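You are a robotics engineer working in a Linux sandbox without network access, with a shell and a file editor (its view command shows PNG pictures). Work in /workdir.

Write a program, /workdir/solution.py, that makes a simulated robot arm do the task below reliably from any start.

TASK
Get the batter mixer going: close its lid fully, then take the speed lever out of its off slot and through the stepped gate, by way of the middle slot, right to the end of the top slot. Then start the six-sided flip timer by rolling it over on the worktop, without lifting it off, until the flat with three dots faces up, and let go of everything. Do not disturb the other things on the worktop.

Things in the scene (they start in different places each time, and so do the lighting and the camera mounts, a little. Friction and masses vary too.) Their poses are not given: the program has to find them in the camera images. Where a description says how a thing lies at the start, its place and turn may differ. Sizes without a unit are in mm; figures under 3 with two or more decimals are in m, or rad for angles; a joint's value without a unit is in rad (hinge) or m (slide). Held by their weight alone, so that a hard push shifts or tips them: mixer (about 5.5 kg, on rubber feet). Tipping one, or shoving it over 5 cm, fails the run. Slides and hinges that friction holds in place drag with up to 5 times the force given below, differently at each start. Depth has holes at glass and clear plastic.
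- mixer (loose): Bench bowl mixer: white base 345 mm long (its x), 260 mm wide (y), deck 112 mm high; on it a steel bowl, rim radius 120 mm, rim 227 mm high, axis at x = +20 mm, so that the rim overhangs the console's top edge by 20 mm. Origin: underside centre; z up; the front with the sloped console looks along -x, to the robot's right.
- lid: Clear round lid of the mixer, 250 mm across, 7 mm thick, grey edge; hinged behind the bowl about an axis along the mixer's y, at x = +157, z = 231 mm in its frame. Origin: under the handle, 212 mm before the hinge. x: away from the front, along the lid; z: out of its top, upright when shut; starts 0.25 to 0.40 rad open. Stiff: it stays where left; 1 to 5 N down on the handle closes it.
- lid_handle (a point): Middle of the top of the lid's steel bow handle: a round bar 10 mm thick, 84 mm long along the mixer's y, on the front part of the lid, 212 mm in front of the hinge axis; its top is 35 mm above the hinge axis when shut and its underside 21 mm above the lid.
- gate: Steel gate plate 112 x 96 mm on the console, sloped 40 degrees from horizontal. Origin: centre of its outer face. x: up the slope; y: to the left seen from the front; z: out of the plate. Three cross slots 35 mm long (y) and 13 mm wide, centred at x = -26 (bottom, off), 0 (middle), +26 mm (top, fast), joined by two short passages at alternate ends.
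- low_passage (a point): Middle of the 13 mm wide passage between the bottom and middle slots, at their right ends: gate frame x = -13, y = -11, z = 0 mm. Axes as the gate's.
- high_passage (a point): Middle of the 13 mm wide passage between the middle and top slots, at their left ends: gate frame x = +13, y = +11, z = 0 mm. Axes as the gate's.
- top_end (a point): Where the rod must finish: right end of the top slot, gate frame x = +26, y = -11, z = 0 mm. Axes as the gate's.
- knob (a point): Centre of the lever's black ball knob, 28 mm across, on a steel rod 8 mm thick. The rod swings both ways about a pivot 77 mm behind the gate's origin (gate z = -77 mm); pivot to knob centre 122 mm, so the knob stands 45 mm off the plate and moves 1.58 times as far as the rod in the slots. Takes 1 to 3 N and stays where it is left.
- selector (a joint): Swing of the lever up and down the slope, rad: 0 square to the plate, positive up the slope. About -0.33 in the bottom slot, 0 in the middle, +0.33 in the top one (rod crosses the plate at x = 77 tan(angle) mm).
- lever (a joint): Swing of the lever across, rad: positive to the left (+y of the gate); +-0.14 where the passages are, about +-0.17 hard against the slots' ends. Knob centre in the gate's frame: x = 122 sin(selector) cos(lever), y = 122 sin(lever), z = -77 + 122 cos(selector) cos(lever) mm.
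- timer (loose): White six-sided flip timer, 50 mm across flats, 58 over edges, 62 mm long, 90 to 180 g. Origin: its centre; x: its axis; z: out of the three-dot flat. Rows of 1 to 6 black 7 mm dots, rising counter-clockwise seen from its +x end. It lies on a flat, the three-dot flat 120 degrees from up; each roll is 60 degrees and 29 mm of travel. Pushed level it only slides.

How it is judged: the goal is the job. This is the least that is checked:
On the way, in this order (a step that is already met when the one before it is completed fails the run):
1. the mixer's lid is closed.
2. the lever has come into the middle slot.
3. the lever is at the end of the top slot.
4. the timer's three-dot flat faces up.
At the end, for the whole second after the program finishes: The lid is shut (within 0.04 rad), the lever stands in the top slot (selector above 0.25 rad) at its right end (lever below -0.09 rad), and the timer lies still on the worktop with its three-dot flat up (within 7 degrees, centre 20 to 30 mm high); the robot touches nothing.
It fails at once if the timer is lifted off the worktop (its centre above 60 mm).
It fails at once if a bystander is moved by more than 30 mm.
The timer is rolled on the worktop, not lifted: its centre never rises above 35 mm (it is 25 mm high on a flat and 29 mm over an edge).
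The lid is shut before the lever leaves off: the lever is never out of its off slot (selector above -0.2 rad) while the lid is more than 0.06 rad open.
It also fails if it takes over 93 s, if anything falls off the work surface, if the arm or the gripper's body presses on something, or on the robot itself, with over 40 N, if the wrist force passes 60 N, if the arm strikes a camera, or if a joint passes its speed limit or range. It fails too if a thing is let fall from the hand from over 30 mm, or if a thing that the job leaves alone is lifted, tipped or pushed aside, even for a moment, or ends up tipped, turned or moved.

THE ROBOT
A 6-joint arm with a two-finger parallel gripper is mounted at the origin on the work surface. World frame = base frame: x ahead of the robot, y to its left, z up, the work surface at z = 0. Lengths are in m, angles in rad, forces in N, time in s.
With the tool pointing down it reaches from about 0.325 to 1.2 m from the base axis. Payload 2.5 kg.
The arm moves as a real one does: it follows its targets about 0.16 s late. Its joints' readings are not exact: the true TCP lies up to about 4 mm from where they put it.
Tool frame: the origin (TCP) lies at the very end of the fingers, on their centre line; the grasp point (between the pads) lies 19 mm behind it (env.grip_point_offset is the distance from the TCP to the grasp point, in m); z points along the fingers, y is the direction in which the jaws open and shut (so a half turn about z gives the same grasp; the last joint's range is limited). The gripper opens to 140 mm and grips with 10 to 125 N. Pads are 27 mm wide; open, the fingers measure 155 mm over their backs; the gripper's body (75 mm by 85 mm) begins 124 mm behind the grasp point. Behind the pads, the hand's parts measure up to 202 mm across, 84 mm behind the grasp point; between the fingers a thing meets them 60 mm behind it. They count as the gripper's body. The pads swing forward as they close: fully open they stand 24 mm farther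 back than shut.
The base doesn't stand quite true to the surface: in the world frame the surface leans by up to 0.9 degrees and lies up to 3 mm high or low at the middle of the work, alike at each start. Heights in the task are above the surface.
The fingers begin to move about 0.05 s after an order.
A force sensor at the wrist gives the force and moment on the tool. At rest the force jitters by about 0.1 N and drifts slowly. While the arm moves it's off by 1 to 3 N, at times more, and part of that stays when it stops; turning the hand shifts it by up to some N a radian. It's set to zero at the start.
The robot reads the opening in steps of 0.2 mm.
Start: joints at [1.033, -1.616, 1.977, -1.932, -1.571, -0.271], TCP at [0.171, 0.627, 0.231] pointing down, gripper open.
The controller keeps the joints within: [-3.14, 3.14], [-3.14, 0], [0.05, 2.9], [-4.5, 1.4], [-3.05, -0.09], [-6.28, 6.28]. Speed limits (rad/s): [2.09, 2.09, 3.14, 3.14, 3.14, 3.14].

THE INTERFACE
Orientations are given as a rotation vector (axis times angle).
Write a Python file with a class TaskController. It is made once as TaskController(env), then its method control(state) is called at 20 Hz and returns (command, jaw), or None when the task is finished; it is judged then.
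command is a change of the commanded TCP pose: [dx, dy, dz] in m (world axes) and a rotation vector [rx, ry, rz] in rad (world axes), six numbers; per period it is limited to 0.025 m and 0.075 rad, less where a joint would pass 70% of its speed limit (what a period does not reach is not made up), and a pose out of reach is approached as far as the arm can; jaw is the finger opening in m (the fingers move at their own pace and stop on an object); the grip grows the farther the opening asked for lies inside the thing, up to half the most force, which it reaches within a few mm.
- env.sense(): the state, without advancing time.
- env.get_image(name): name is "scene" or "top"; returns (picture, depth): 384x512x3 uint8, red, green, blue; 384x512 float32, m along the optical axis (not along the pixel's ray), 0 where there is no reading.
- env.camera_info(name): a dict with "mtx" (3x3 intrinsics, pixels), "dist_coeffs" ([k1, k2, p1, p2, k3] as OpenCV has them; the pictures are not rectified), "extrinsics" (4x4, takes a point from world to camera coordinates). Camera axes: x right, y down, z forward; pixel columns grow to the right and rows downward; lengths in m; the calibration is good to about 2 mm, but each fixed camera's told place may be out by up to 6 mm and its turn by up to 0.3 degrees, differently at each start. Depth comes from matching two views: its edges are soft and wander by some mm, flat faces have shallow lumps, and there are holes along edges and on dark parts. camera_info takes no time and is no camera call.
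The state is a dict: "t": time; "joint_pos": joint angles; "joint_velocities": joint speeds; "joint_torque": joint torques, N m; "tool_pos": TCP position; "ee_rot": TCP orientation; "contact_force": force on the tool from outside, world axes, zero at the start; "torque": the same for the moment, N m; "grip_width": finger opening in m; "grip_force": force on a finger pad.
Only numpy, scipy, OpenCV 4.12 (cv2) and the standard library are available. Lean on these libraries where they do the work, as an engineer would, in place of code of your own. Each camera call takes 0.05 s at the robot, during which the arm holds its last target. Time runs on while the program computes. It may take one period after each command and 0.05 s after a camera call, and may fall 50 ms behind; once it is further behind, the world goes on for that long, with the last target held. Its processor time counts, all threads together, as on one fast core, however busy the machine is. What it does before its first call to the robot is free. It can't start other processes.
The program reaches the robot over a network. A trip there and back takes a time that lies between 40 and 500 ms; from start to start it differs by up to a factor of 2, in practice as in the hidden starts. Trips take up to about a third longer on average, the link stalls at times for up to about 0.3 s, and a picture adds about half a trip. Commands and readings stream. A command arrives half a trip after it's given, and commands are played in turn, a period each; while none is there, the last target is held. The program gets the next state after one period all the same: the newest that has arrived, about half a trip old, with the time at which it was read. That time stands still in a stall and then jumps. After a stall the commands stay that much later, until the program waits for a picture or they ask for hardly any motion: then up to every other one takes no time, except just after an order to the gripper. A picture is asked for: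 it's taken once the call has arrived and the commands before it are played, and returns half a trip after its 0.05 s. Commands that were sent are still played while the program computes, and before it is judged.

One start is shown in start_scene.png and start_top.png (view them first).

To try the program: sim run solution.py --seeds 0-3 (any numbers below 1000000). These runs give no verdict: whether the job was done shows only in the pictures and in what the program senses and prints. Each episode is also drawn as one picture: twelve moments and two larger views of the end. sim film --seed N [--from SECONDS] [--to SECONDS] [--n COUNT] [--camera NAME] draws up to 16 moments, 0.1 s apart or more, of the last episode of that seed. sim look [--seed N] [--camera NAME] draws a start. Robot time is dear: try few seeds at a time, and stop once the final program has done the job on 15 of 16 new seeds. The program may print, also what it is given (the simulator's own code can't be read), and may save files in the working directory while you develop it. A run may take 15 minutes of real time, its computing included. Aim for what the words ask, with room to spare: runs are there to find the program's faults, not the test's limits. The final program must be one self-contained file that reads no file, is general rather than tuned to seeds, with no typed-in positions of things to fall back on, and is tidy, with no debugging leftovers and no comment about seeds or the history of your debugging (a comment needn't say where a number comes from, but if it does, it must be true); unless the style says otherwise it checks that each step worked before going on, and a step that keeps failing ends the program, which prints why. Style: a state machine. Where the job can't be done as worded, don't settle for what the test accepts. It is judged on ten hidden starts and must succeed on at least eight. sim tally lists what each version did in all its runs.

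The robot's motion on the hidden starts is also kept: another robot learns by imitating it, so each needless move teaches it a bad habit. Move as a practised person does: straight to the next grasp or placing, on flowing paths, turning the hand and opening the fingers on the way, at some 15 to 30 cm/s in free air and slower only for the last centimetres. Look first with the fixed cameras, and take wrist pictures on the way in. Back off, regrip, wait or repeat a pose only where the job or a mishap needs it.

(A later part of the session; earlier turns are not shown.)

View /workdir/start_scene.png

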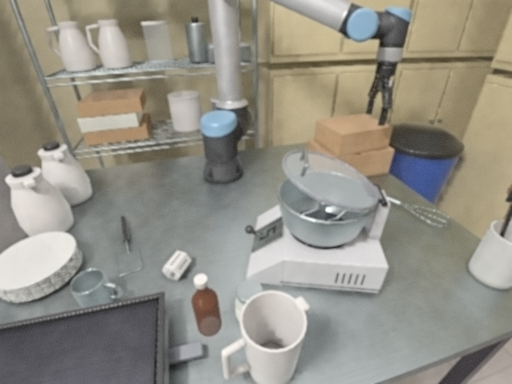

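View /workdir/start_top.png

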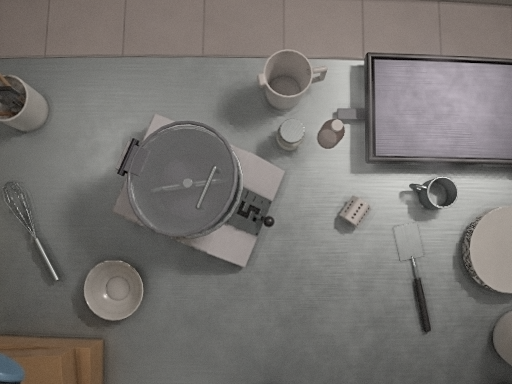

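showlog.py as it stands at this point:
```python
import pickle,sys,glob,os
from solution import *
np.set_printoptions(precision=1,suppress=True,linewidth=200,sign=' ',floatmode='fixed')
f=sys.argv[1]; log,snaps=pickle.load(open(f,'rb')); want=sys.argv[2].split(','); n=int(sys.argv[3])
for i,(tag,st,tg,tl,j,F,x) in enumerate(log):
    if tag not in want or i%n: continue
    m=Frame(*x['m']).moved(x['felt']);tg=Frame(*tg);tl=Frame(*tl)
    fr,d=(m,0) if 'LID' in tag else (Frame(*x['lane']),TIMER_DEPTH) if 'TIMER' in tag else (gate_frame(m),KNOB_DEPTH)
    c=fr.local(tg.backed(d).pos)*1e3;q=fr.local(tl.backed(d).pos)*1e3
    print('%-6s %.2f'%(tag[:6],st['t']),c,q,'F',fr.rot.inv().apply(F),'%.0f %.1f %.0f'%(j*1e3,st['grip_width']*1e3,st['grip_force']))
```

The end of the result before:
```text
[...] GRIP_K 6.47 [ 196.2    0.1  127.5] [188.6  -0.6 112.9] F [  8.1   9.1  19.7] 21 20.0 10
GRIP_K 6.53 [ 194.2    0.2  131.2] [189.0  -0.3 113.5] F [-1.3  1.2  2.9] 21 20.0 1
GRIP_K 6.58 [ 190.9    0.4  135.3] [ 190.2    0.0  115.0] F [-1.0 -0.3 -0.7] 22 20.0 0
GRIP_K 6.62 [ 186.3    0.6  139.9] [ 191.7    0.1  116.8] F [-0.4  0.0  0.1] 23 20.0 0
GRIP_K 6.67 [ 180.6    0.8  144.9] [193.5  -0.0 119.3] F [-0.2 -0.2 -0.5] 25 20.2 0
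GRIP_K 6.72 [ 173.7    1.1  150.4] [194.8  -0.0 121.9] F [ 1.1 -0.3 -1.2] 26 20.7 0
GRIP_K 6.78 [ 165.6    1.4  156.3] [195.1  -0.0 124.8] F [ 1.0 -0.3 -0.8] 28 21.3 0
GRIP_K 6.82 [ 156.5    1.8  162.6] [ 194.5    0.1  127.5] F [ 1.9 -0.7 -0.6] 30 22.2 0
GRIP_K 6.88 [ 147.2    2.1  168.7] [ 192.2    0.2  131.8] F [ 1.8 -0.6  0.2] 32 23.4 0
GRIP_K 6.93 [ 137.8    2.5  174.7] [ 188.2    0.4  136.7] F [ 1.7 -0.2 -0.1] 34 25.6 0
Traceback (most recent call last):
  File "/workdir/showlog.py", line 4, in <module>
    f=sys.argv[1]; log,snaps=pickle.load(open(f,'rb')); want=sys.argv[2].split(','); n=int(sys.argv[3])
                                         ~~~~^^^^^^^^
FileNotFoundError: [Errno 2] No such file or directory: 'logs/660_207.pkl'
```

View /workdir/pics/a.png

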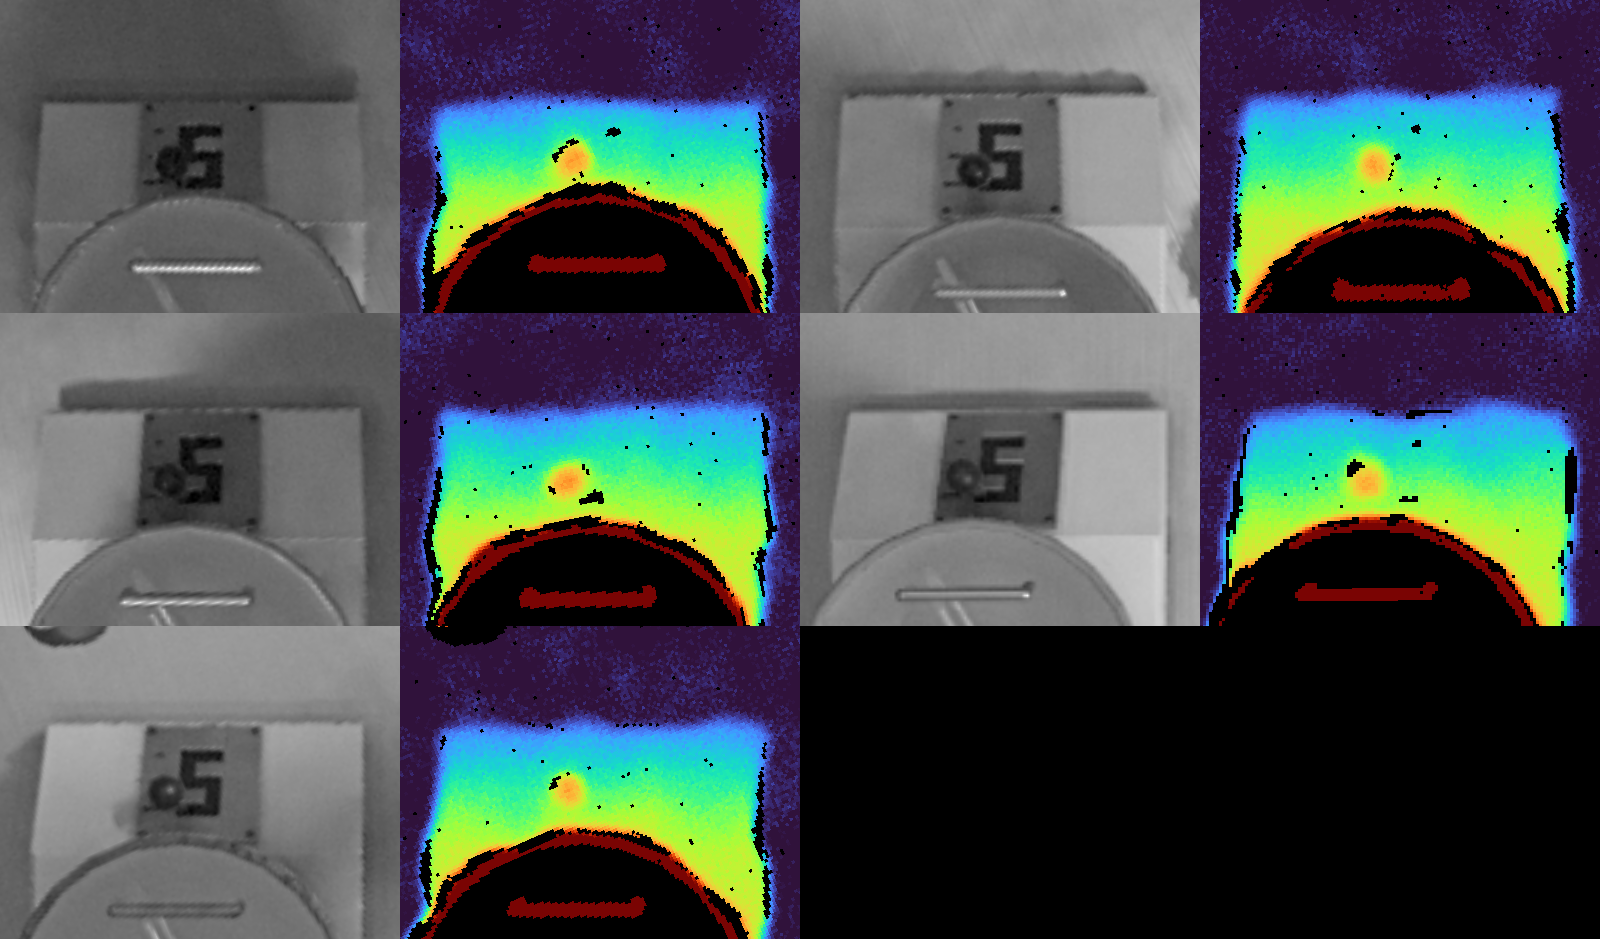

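```bash
cd /workdir; python3 showlog.py logs/660_206.pkl GRIP_KNOB,SHIFT_LEVER 1 | awk 'NR>48 && (NR<72 || NR%3==0 || NR>160)'; python3 showlog.py logs/583_277.pkl ROLL_TIMER 1 | head -70
```

```text
GRIP_K 8.79 [-38.8  13.9  37.8] [-34.7  15.2  52.8] F [ 0.0  0.0 -1.0] 48 47.9 0
GRIP_K 8.84 [-38.8  13.9  37.8] [-36.1  14.8  48.0] F [-0.2  0.2 -1.3] 48 47.9 0
GRIP_K 8.88 [-38.8  13.9  37.8] [-37.0  14.6  44.8] F [ 0.5 -0.3 -1.1] 48 47.9 0
GRIP_K 8.94 [-38.8  13.9  37.8] [-37.9  14.4  41.5] F [-0.4 -0.2 -1.6] 48 47.9 0
GRIP_K 8.99 [-38.8  13.9  37.8] [-38.3  14.2  39.9] F [-0.0  0.1 -1.4] 48 47.9 0
GRIP_K 9.04 [-38.8  13.9  37.8] [-38.5  14.1  39.0] F [-0.2  0.2 -0.5] 48 47.9 0
GRIP_K 9.09 [-38.8  13.9  37.8] [-38.7  14.0  38.4] F [-0.0 -0.2 -0.4] 48 47.9 0
GRIP_K 9.14 [-38.8  13.9  37.8] [-38.7  14.0  38.1] F [ 0.0  0.0  0.0] 46 47.9 0
GRIP_K 9.19 [-38.8  13.9  37.8] [-38.8  13.9  38.0] F [-0.0  0.4 -0.1] 44 47.9 0
GRIP_K 9.23 [-38.8  13.9  37.8] [-38.8  13.9  37.9] F [ 0.3  0.2 -0.0] 42 47.9 0
GRIP_K 9.29 [-38.8  13.9  37.8] [-38.8  13.9  37.9] F [ 0.1  0.4 -0.1] 40 46.4 0
GRIP_K 9.34 [-38.8  13.9  37.8] [-38.8  13.9  37.9] F [ 0.0  0.3  0.1] 38 44.3 0
GRIP_K 9.39 [-38.8  13.9  37.8] [-38.8  13.9  37.8] F [ 0.0  0.2  0.1] 36 42.4 0
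GRIP_K 9.44 [-38.8  13.9  37.8] [-38.8  13.9  37.8] F [ 0.0  0.3 -0.1] 34 40.3 0
GRIP_K 9.49 [-38.8  13.9  37.8] [-38.8  13.9  37.8] F [ 0.2  0.4 -0.0] 32 38.3 0
GRIP_K 9.54 [-38.8  13.9  37.8] [-38.8  13.9  37.8] F [-0.2 -0.4  0.9] 30 36.4 1
GRIP_K 9.59 [-38.8  13.9  37.8] [-38.8  13.7  37.9] F [-1.0 -2.3  2.3] 28 34.5 2
GRIP_K 9.64 [-38.8  13.9  37.8] [-38.8  13.5  38.1] F [-1.0 -3.2  2.9] 26 32.4 2
GRIP_K 9.69 [-38.8  13.9  37.8] [-38.7  13.3  38.2] F [-1.2 -3.1  3.2] 25 30.5 2
GRIP_K 9.74 [-38.8  13.9  37.8] [-38.7  13.3  38.2] F [-1.4 -3.0  3.1] 25 28.3 2
SHIFT_ 9.79 [-38.7  17.4  37.4] [-38.7  17.0  38.3] F [-1.9 -2.9  5.0] 25 26.6 11
SHIFT_ 9.84 [-38.7  17.0  37.5] [-38.8  16.9  38.3] F [-1.7 -2.6  5.9] 25 26.0 22
SHIFT_ 9.89 [-38.7  16.2  37.6] [-38.8  16.9  38.3] F [-1.7 -2.4  5.5] 25 25.8 22
SHIFT_ 9.94 [-38.8  15.2  37.8] [-38.8  16.9  38.3] F [-1.9 -2.2  6.4] 25 25.8 22
SHIFT_ 10.09 [-39.0  10.4  38.5] [-38.9  16.2  38.2] F [-3.6  1.1 11.4] 25 25.8 23
SHIFT_ 10.24 [-39.3   3.8  39.1] [-39.2  13.9  38.4] F [-4.1  4.7 12.4] 25 25.8 23
SHIFT_ 10.38 [-39.4  -2.9  39.4] [-39.3   9.7  38.9] F [-3.9  3.8 10.2] 25 25.8 23
SHIFT_ 10.53 [-39.3  -9.5  39.3] [-39.5   3.2  39.4] F [-2.6  2.5  6.3] 25 25.8 23
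SHIFT_ 10.69 [-37.8 -14.2  39.3] [-39.5  -3.7  39.5] F [-1.7  1.6  4.2] 25 25.8 22
SHIFT_ 10.84 [-34.5 -16.7  40.0] [-39.1  -9.9  39.4] F [-2.0  0.6  2.3] 25 25.8 22
SHIFT_ 10.98 [-28.9 -17.3  41.4] [-37.5 -14.1  39.6] F [-2.5 -0.1  1.7] 25 25.8 22
SHIFT_ 11.14 [-22.4 -17.3  42.8] [-33.8 -16.7  40.4] F [-3.2 -0.2  3.1] 25 25.8 22
SHIFT_ 11.29 [-15.9 -17.3  43.9] [-28.3 -17.4  41.8] F [-3.8  0.2  3.8] 25 25.8 22
SHIFT_ 11.44 [ -9.3 -17.3  44.6] [-22.0 -17.4  43.1] F [-3.7  1.3  5.0] 25 25.8 23
SHIFT_ 11.59 [ -4.2 -16.2  45.1] [-15.6 -17.3  44.1] F [-3.6  2.0  5.2] 25 25.8 23
SHIFT_ 11.73 [ -1.4 -13.2  45.6] [ -9.6 -17.2  44.8] F [-2.9  1.7  4.0] 25 25.8 23
SHIFT_ 11.89 [-0.4 -7.7 46.1] [ -4.4 -15.8  45.3] F [-2.5 -1.2  1.7] 25 25.8 22
SHIFT_ 12.04 [-0.4 -1.0 46.4] [ -1.7 -12.7  45.8] F [-2.8 -3.4 -1.5] 25 25.8 22
SHIFT_ 12.19 [-0.4  5.7 46.2] [-0.8 -7.2 46.2] F [-2.2 -2.9 -1.0] 25 25.8 22
SHIFT_ 12.33 [-0.1 11.8 45.8] [-0.6 -1.1 46.4] F [-1.9 -2.5 -0.6] 25 25.8 22
SHIFT_ 12.49 [  2.1  15.6  45.4] [-0.6  6.0 46.2] F [-3.1 -2.4 -0.7] 25 25.8 22
SHIFT_ 12.63 [  6.4  17.4  44.9] [  0.2  11.5  45.8] F [-2.2 -2.5 -1.2] 25 25.8 22
SHIFT_ 12.79 [ 12.8  17.5  44.4] [  2.7  15.4  45.3] F [-2.6 -2.8 -1.1] 25 25.8 22
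SHIFT_ 12.93 [ 19.3  17.5  43.5] [  6.6  16.8  45.0] F [-2.7 -2.0  1.0] 25 25.8 22
SHIFT_ 13.09 [ 25.8  17.5  42.2] [ 13.4  17.1  44.5] F [-2.4 -2.2  2.1] 25 25.8 22
SHIFT_ 13.24 [ 32.0  17.3  40.7] [ 19.9  17.0  43.7] F [-1.9 -1.4  3.7] 25 25.8 23
SHIFT_ 13.39 [ 36.0  15.4  39.8] [ 26.4  17.0  42.4] F [-1.1 -0.9  5.0] 25 25.8 23
SHIFT_ 13.54 [ 38.2  11.6  39.6] [ 32.2  16.5  41.1] F [-1.1  0.6  6.0] 25 25.8 23
SHIFT_ 13.69 [ 38.7   5.3  40.1] [ 35.9  14.6  40.1] F [ 0.5  4.9  9.1] 25 25.8 23
SHIFT_ 13.84 [38.7 -1.3 40.4] [ 37.9  10.5  40.0] F [ 0.3  3.8  8.3] 25 25.8 23
SHIFT_ 13.99 [38.7 -8.0 40.2] [ 38.6   4.5  40.2] F [ 2.9  4.3  5.8] 25 25.8 23
SHIFT_ 14.14 [ 38.6 -13.7  39.8] [38.8 -2.0 40.3] F [ 2.5  3.5  3.9] 25 25.8 23
SHIFT_ 14.29 [ 38.4 -16.7  39.4] [38.7 -8.5 40.2] F [ 1.0  3.2  2.7] 25 25.8 23
SHIFT_ 14.39 [ 38.4 -17.2  39.4] [ 38.7 -12.2  39.9] F [ 1.7  2.7  2.0] 25 25.8 23
SHIFT_ 14.44 [ 38.4 -17.5  39.4] [ 38.6 -13.7  39.8] F [ 1.8  1.9  2.5] 25 25.8 23
SHIFT_ 14.49 [ 38.4 -18.0  39.3] [ 38.6 -14.9  39.7] F [ 2.0  2.8  2.4] 25 25.8 23
SHIFT_ 14.53 [ 38.4 -18.6  39.2] [ 38.6 -15.5  39.6] F [ 2.5  2.3  2.7] 25 25.8 23
SHIFT_ 14.58 [ 38.3 -19.2  39.1] [ 38.6 -16.4  39.5] F [ 2.5  2.3  2.9] 25 25.8 23
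SHIFT_ 14.64 [ 38.3 -19.8  39.0] [ 38.5 -16.9  39.5] F [ 2.5  2.8  2.7] 25 25.8 23
SHIFT_ 14.68 [ 38.3 -20.4  38.9] [ 38.5 -17.2  39.4] F [ 2.3  2.7  2.5] 25 25.8 23
SHIFT_ 14.73 [ 38.2 -21.0  38.8] [ 38.5 -17.7  39.4] F [ 2.4  2.8  2.9] 25 25.8 23
SHIFT_ 14.79 [ 38.2 -21.6  38.7] [ 38.5 -18.3  39.3] F [ 2.2  2.6  3.2] 25 25.8 23
SHIFT_ 14.84 [ 38.2 -22.2  38.6] [ 38.5 -18.8  39.2] F [ 2.6  2.6  3.1] 25 25.8 23
SHIFT_ 14.89 [ 38.1 -22.8  38.5] [ 38.5 -19.4  39.1] F [ 2.1  2.5  2.7] 25 25.8 23
SHIFT_ 14.94 [ 38.1 -23.4  38.4] [ 38.5 -20.0  39.0] F [ 2.0  2.4  3.0] 25 25.8 23
SHIFT_ 14.99 [ 38.0 -24.0  38.3] [ 38.4 -20.6  38.9] F [ 2.5  2.8  3.2] 25 25.8 23
SHIFT_ 15.04 [ 38.0 -24.5  38.2] [ 38.4 -21.2  38.8] F [ 2.2  2.3  3.5] 25 25.8 23
SHIFT_ 15.08 [ 38.0 -25.1  38.0] [ 38.4 -21.7  38.8] F [ 2.2  2.5  3.4] 25 25.8 23
SHIFT_ 15.14 [ 37.9 -25.7  37.9] [ 38.3 -22.4  38.6] F [ 2.7  3.2  3.6] 25 25.8 23
SHIFT_ 15.19 [ 37.9 -26.3  37.8] [ 38.3 -22.9  38.5] F [ 3.7  5.8  6.1] 25 25.8 23
SHIFT_ 15.24 [ 37.9 -26.3  37.8] [ 38.2 -23.3  38.4] F [ 3.8  8.7  8.5] 48 25.8 23
SHIFT_ 15.29 [ 37.9 -26.3  37.8] [ 38.2 -23.6  38.3] F [  5.4  12.0  11.9] 48 25.8 24
SHIFT_ 15.34 [ 37.9 -26.3  37.8] [ 38.1 -24.0  38.1] F [  6.1  15.0  14.7] 48 25.8 24
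SHIFT_ 15.38 [ 37.9 -26.3  37.8] [ 38.1 -24.3  38.0] F [  4.0  17.3   8.4] 48 26.6 11
ROLL_T 16.34 [-0.0 -0.0  0.0] [-18.6   0.2  29.7] F [ 0.6  0.2 -0.4] 78 78.0 0
ROLL_T 16.39 [-0.0 -0.0  0.0] [-15.2   0.2  24.8] F [ 0.3 -0.4  0.5] 78 78.0 0
ROLL_T 16.43 [-0.0 -0.0  0.0] [-12.5   0.2  20.6] F [-0.0 -0.5  0.0] 78 78.0 0
ROLL_T 16.49 [-0.0 -0.0  0.0] [-8.9  0.1 14.9] F [ 0.4 -0.1 -0.7] 78 78.0 0
ROLL_T 16.54 [-0.0 -0.0  0.0] [-6.3  0.2 10.5] F [ 0.5 -0.0 -0.6] 78 78.0 0
ROLL_T 16.59 [-0.0 -0.0  0.0] [-4.0  0.0  6.8] F [-0.0 -0.3 -0.8] 78 78.0 0
ROLL_T 16.64 [-0.0 -0.0  0.0] [-2.4 -0.1  4.0] F [ 0.0 -0.0  0.0] 74 78.0 0
ROLL_T 16.69 [-0.0 -0.0  0.0] [-1.4 -0.2  2.2] F [ 0.4  0.5 -0.6] 70 78.0 0
ROLL_T 16.73 [-0.0 -0.0  0.0] [-0.8 -0.1  1.3] F [ 0.1  0.7 -0.5] 66 78.0 0
ROLL_T 16.79 [-0.0 -0.0  0.0] [-0.4 -0.1  0.6] F [-0.2  0.4 -0.3] 62 78.0 0
ROLL_T 16.84 [-0.0 -0.0  0.0] [-0.2 -0.1  0.3] F [-0.5  0.6 -0.3] 59 78.0 0
ROLL_T 16.89 [-0.0 -0.0  0.0] [-0.1 -0.0  0.2] F [-0.3  0.2 -0.4] 59 77.1 0
ROLL_T 16.94 [-0.0 -0.0  0.0] [-0.1 -0.0  0.1] F [-0.7  0.1 -0.1] 59 73.3 0
ROLL_T 16.99 [-0.0 -0.0  0.0] [-0.0 -0.0  0.1] F [-0.4  0.4 -0.1] 59 69.2 0
ROLL_T 17.04 [-0.0 -0.0  0.0] [-0.0 -0.0  0.0] F [-0.5  0.3  0.1] 59 65.2 0
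ROLL_T 17.09 [-0.0 -0.0  0.0] [ 0.0 -0.0  0.0] F [-3.2 -4.1 18.6] 59 61.6 17
ROLL_T 17.13 [ 0.0 -0.0 -0.2] [ 0.1  0.2  0.3] F [-1.0 -0.6  4.5] 59 60.7 47
ROLL_T 17.19 [ 0.1 -0.0 -0.1] [ 0.1  0.2  0.3] F [-1.1 -0.1  5.3] 59 60.7 47
ROLL_T 17.24 [ 0.3 -0.0  0.1] [ 0.1  0.2  0.3] F [-1.0 -0.2  5.3] 59 60.7 47
ROLL_T 17.29 [ 0.6 -0.0  0.3] [ 0.1  0.2  0.3] F [-1.1 -0.2  5.2] 59 60.7 47
ROLL_T 17.33 [ 0.9 -0.0  0.5] [ 0.1  0.2  0.3] F [-1.1 -0.2  5.1] 59 60.7 47
ROLL_T 17.39 [ 1.3 -0.0  0.8] [ 0.1  0.2  0.3] F [-1.3 -0.4  5.7] 59 60.7 47
ROLL_T 17.44 [ 1.8  0.0  1.1] [ 0.1  0.2  0.2] F [-2.0 -0.7  6.9] 59 60.7 47
ROLL_T 17.49 [ 2.4 -0.0  1.4] [ 0.1  0.3  0.2] F [-2.1 -0.2  6.1] 59 60.7 47
ROLL_T 17.54 [ 3.0  0.0  1.8] [ 0.2  0.3  0.2] F [-1.8 -0.1  5.6] 59 60.7 47
ROLL_T 17.59 [ 3.7 -0.0  2.1] [ 0.3  0.3  0.3] F [-1.2  0.9  4.4] 59 60.7 47
ROLL_T 17.64 [ 4.5  0.0  2.2] [ 0.5  0.3  0.4] F [-0.1  1.8  2.8] 59 60.7 47
ROLL_T 17.69 [ 5.4  0.0  2.2] [ 0.8  0.2  0.5] F [-0.3  1.6  2.7] 59 60.7 47
ROLL_T 17.74 [ 6.3  0.0  2.2] [ 1.1  0.2  0.7] F [-0.5  1.5  1.8] 59 60.7 47
ROLL_T 17.79 [ 7.2  0.0  2.1] [ 1.5  0.1  0.9] F [-1.0  1.4  1.2] 59 60.7 47
ROLL_T 17.83 [ 8.1 -0.0  2.1] [ 1.9  0.0  1.0] F [-1.3  1.0  0.6] 59 60.7 47
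ROLL_T 17.88 [ 9.0 -0.0  2.2] [ 2.5 -0.1  1.2] F [-0.8  0.7 -0.2] 59 60.7 47
ROLL_T 17.94 [ 9.9  0.0  2.3] [ 3.3 -0.1  1.5] F [-0.8  1.0  0.5] 59 60.7 47
ROLL_T 17.99 [10.8 -0.0  2.3] [ 4.0 -0.1  1.6] F [-1.4  1.2  2.0] 59 60.7 47
ROLL_T 18.04 [11.7 -0.0  2.7] [ 4.8 -0.1  1.8] F [-1.3 -0.8  6.5] 59 60.7 47
ROLL_T 18.09 [ 12.6   0.0   2.9] [ 5.7  0.0  1.9] F [-2.5 -2.1  9.9] 59 60.7 48
ROLL_T 18.14 [ 13.5   0.0   3.0] [ 6.7  0.1  2.0] F [-1.2 -1.6 11.9] 59 60.7 48
ROLL_T 18.19 [14.5 -0.0  3.0] [ 7.6  0.2  2.1] F [-1.1 -2.0 13.8] 59 60.7 48
ROLL_T 18.24 [ 15.4   0.0   2.9] [ 8.5  0.3  2.2] F [-1.9 -2.1 14.0] 59 60.7 48
ROLL_T 18.29 [ 16.3   0.0   2.8] [ 9.4  0.3  2.3] F [-2.1 -2.7 14.3] 59 60.7 48
ROLL_T 18.34 [17.2 -0.0  2.6] [ 10.4   0.3   2.4] F [-0.8 -0.6 10.0] 59 60.7 48
ROLL_T 18.39 [18.1 -0.0  2.3] [ 11.2   0.3   2.5] F [ 1.2  1.0  4.7] 59 60.7 47
ROLL_T 18.44 [ 19.0   0.0   2.1] [ 12.1   0.2   2.5] F [-0.4  1.1  3.0] 59 60.7 47
ROLL_T 18.49 [19.9 -0.0  1.6] [ 12.9   0.1   2.5] F [-0.2  1.6  2.5] 59 60.7 47
ROLL_T 18.54 [20.8 -0.0  1.1] [13.8 -0.1  2.5] F [-0.8  1.3  1.5] 59 60.7 47
ROLL_T 18.59 [ 21.7   0.0   0.7] [14.6 -0.1  2.4] F [-0.6  1.3  1.3] 59 60.7 47
ROLL_T 18.64 [ 22.6   0.0   0.3] [15.5 -0.2  2.3] F [-0.5  1.1  0.6] 59 60.7 47
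ROLL_T 18.69 [23.5  0.0 -0.2] [16.4 -0.2  2.1] F [-0.5  0.4  0.3] 59 60.7 47
ROLL_T 18.74 [24.4  0.0 -0.6] [17.3 -0.2  1.9] F [-0.4  0.8  0.3] 59 60.7 47
ROLL_T 18.79 [25.2  0.0 -1.2] [18.2 -0.2  1.7] F [-0.4  1.0  1.7] 59 60.7 47
ROLL_T 18.84 [25.9  0.0 -1.5] [19.1 -0.2  1.3] F [-0.1 -0.9  3.5] 59 60.7 47
ROLL_T 18.89 [26.5 -0.0 -1.9] [20.0 -0.2  1.0] F [ 0.1 -0.6  5.4] 59 60.7 47
ROLL_T 18.94 [27.1  0.0 -2.3] [20.9 -0.1  0.7] F [-0.3 -1.0  7.1] 59 60.7 47
ROLL_T 18.99 [27.6 -0.0 -2.6] [21.8 -0.1  0.3] F [-0.3 -1.3  7.3] 59 60.7 47
ROLL_T 19.04 [28.0  0.0 -3.0] [22.7 -0.1 -0.1] F [-0.6 -1.2  7.5] 59 60.7 48
ROLL_T 19.09 [28.3 -0.0 -3.3] [23.5 -0.1 -0.6] F [-0.0 -2.0  8.0] 59 60.7 48
ROLL_T 19.14 [28.6 -0.0 -3.6] [24.3 -0.1 -0.9] F [-0.2 -1.6  7.3] 59 60.7 48
ROLL_T 19.19 [28.8 -0.0 -3.8] [25.1 -0.1 -1.3] F [-0.4 -1.9  7.6] 59 60.7 48
ROLL_T 19.24 [28.9 -0.0 -3.9] [25.8 -0.0 -1.7] F [-0.7 -1.2  7.3] 59 60.7 47
ROLL_T 19.29 [28.9  0.0 -3.9] [26.4 -0.0 -2.1] F [-0.9 -0.5  6.1] 59 60.7 47
ROLL_T 19.34 [28.9  0.0 -3.9] [27.0 -0.0 -2.4] F [-0.9 -0.8  6.7] 59 60.7 47
ROLL_T 19.39 [28.9  0.0 -3.9] [27.5  0.0 -2.7] F [-0.4 -1.4  7.8] 59 60.7 47
ROLL_T 19.44 [28.9  0.0 -3.9] [27.9  0.1 -2.9] F [-0.6 -1.8  9.4] 59 60.7 48
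ROLL_T 19.49 [ 3.1  0.0 -3.9] [ 2.4  0.2 -3.1] F [-0.4 -1.6  9.9] 72 60.7 48
ROLL_T 19.54 [ 3.1  0.0 -3.9] [ 2.7  0.2 -3.3] F [-0.6 -1.6 11.2] 72 60.7 48
ROLL_T 19.59 [ 3.1  0.0 -3.9] [ 2.9  0.3 -3.4] F [-0.7 -2.0 12.8] 72 60.7 48
ROLL_T 19.64 [ 3.1  0.0 -3.9] [ 3.0  0.3 -3.5] F [ 2.2  2.6  0.5] 72 61.6 20
ROLL_T 21.24 [ 0.0  0.0  0.0] [ 0.2 -0.4 -0.6] F [-1.1  0.3 -0.1] 72 72.0 0
ROLL_T 21.29 [ 0.0  0.0  0.0] [ 0.1 -0.4 -0.5] F [ 0.0 -0.0  0.0] 68 72.0 0
ROLL_T 21.34 [ 0.0  0.0  0.0] [ 0.0 -0.3 -0.4] F [-0.2  0.1 -1.1] 64 72.0 0
Exception ignored on flushing sys.stdout:
BrokenPipeError: [Errno 32] Broken pipe
```

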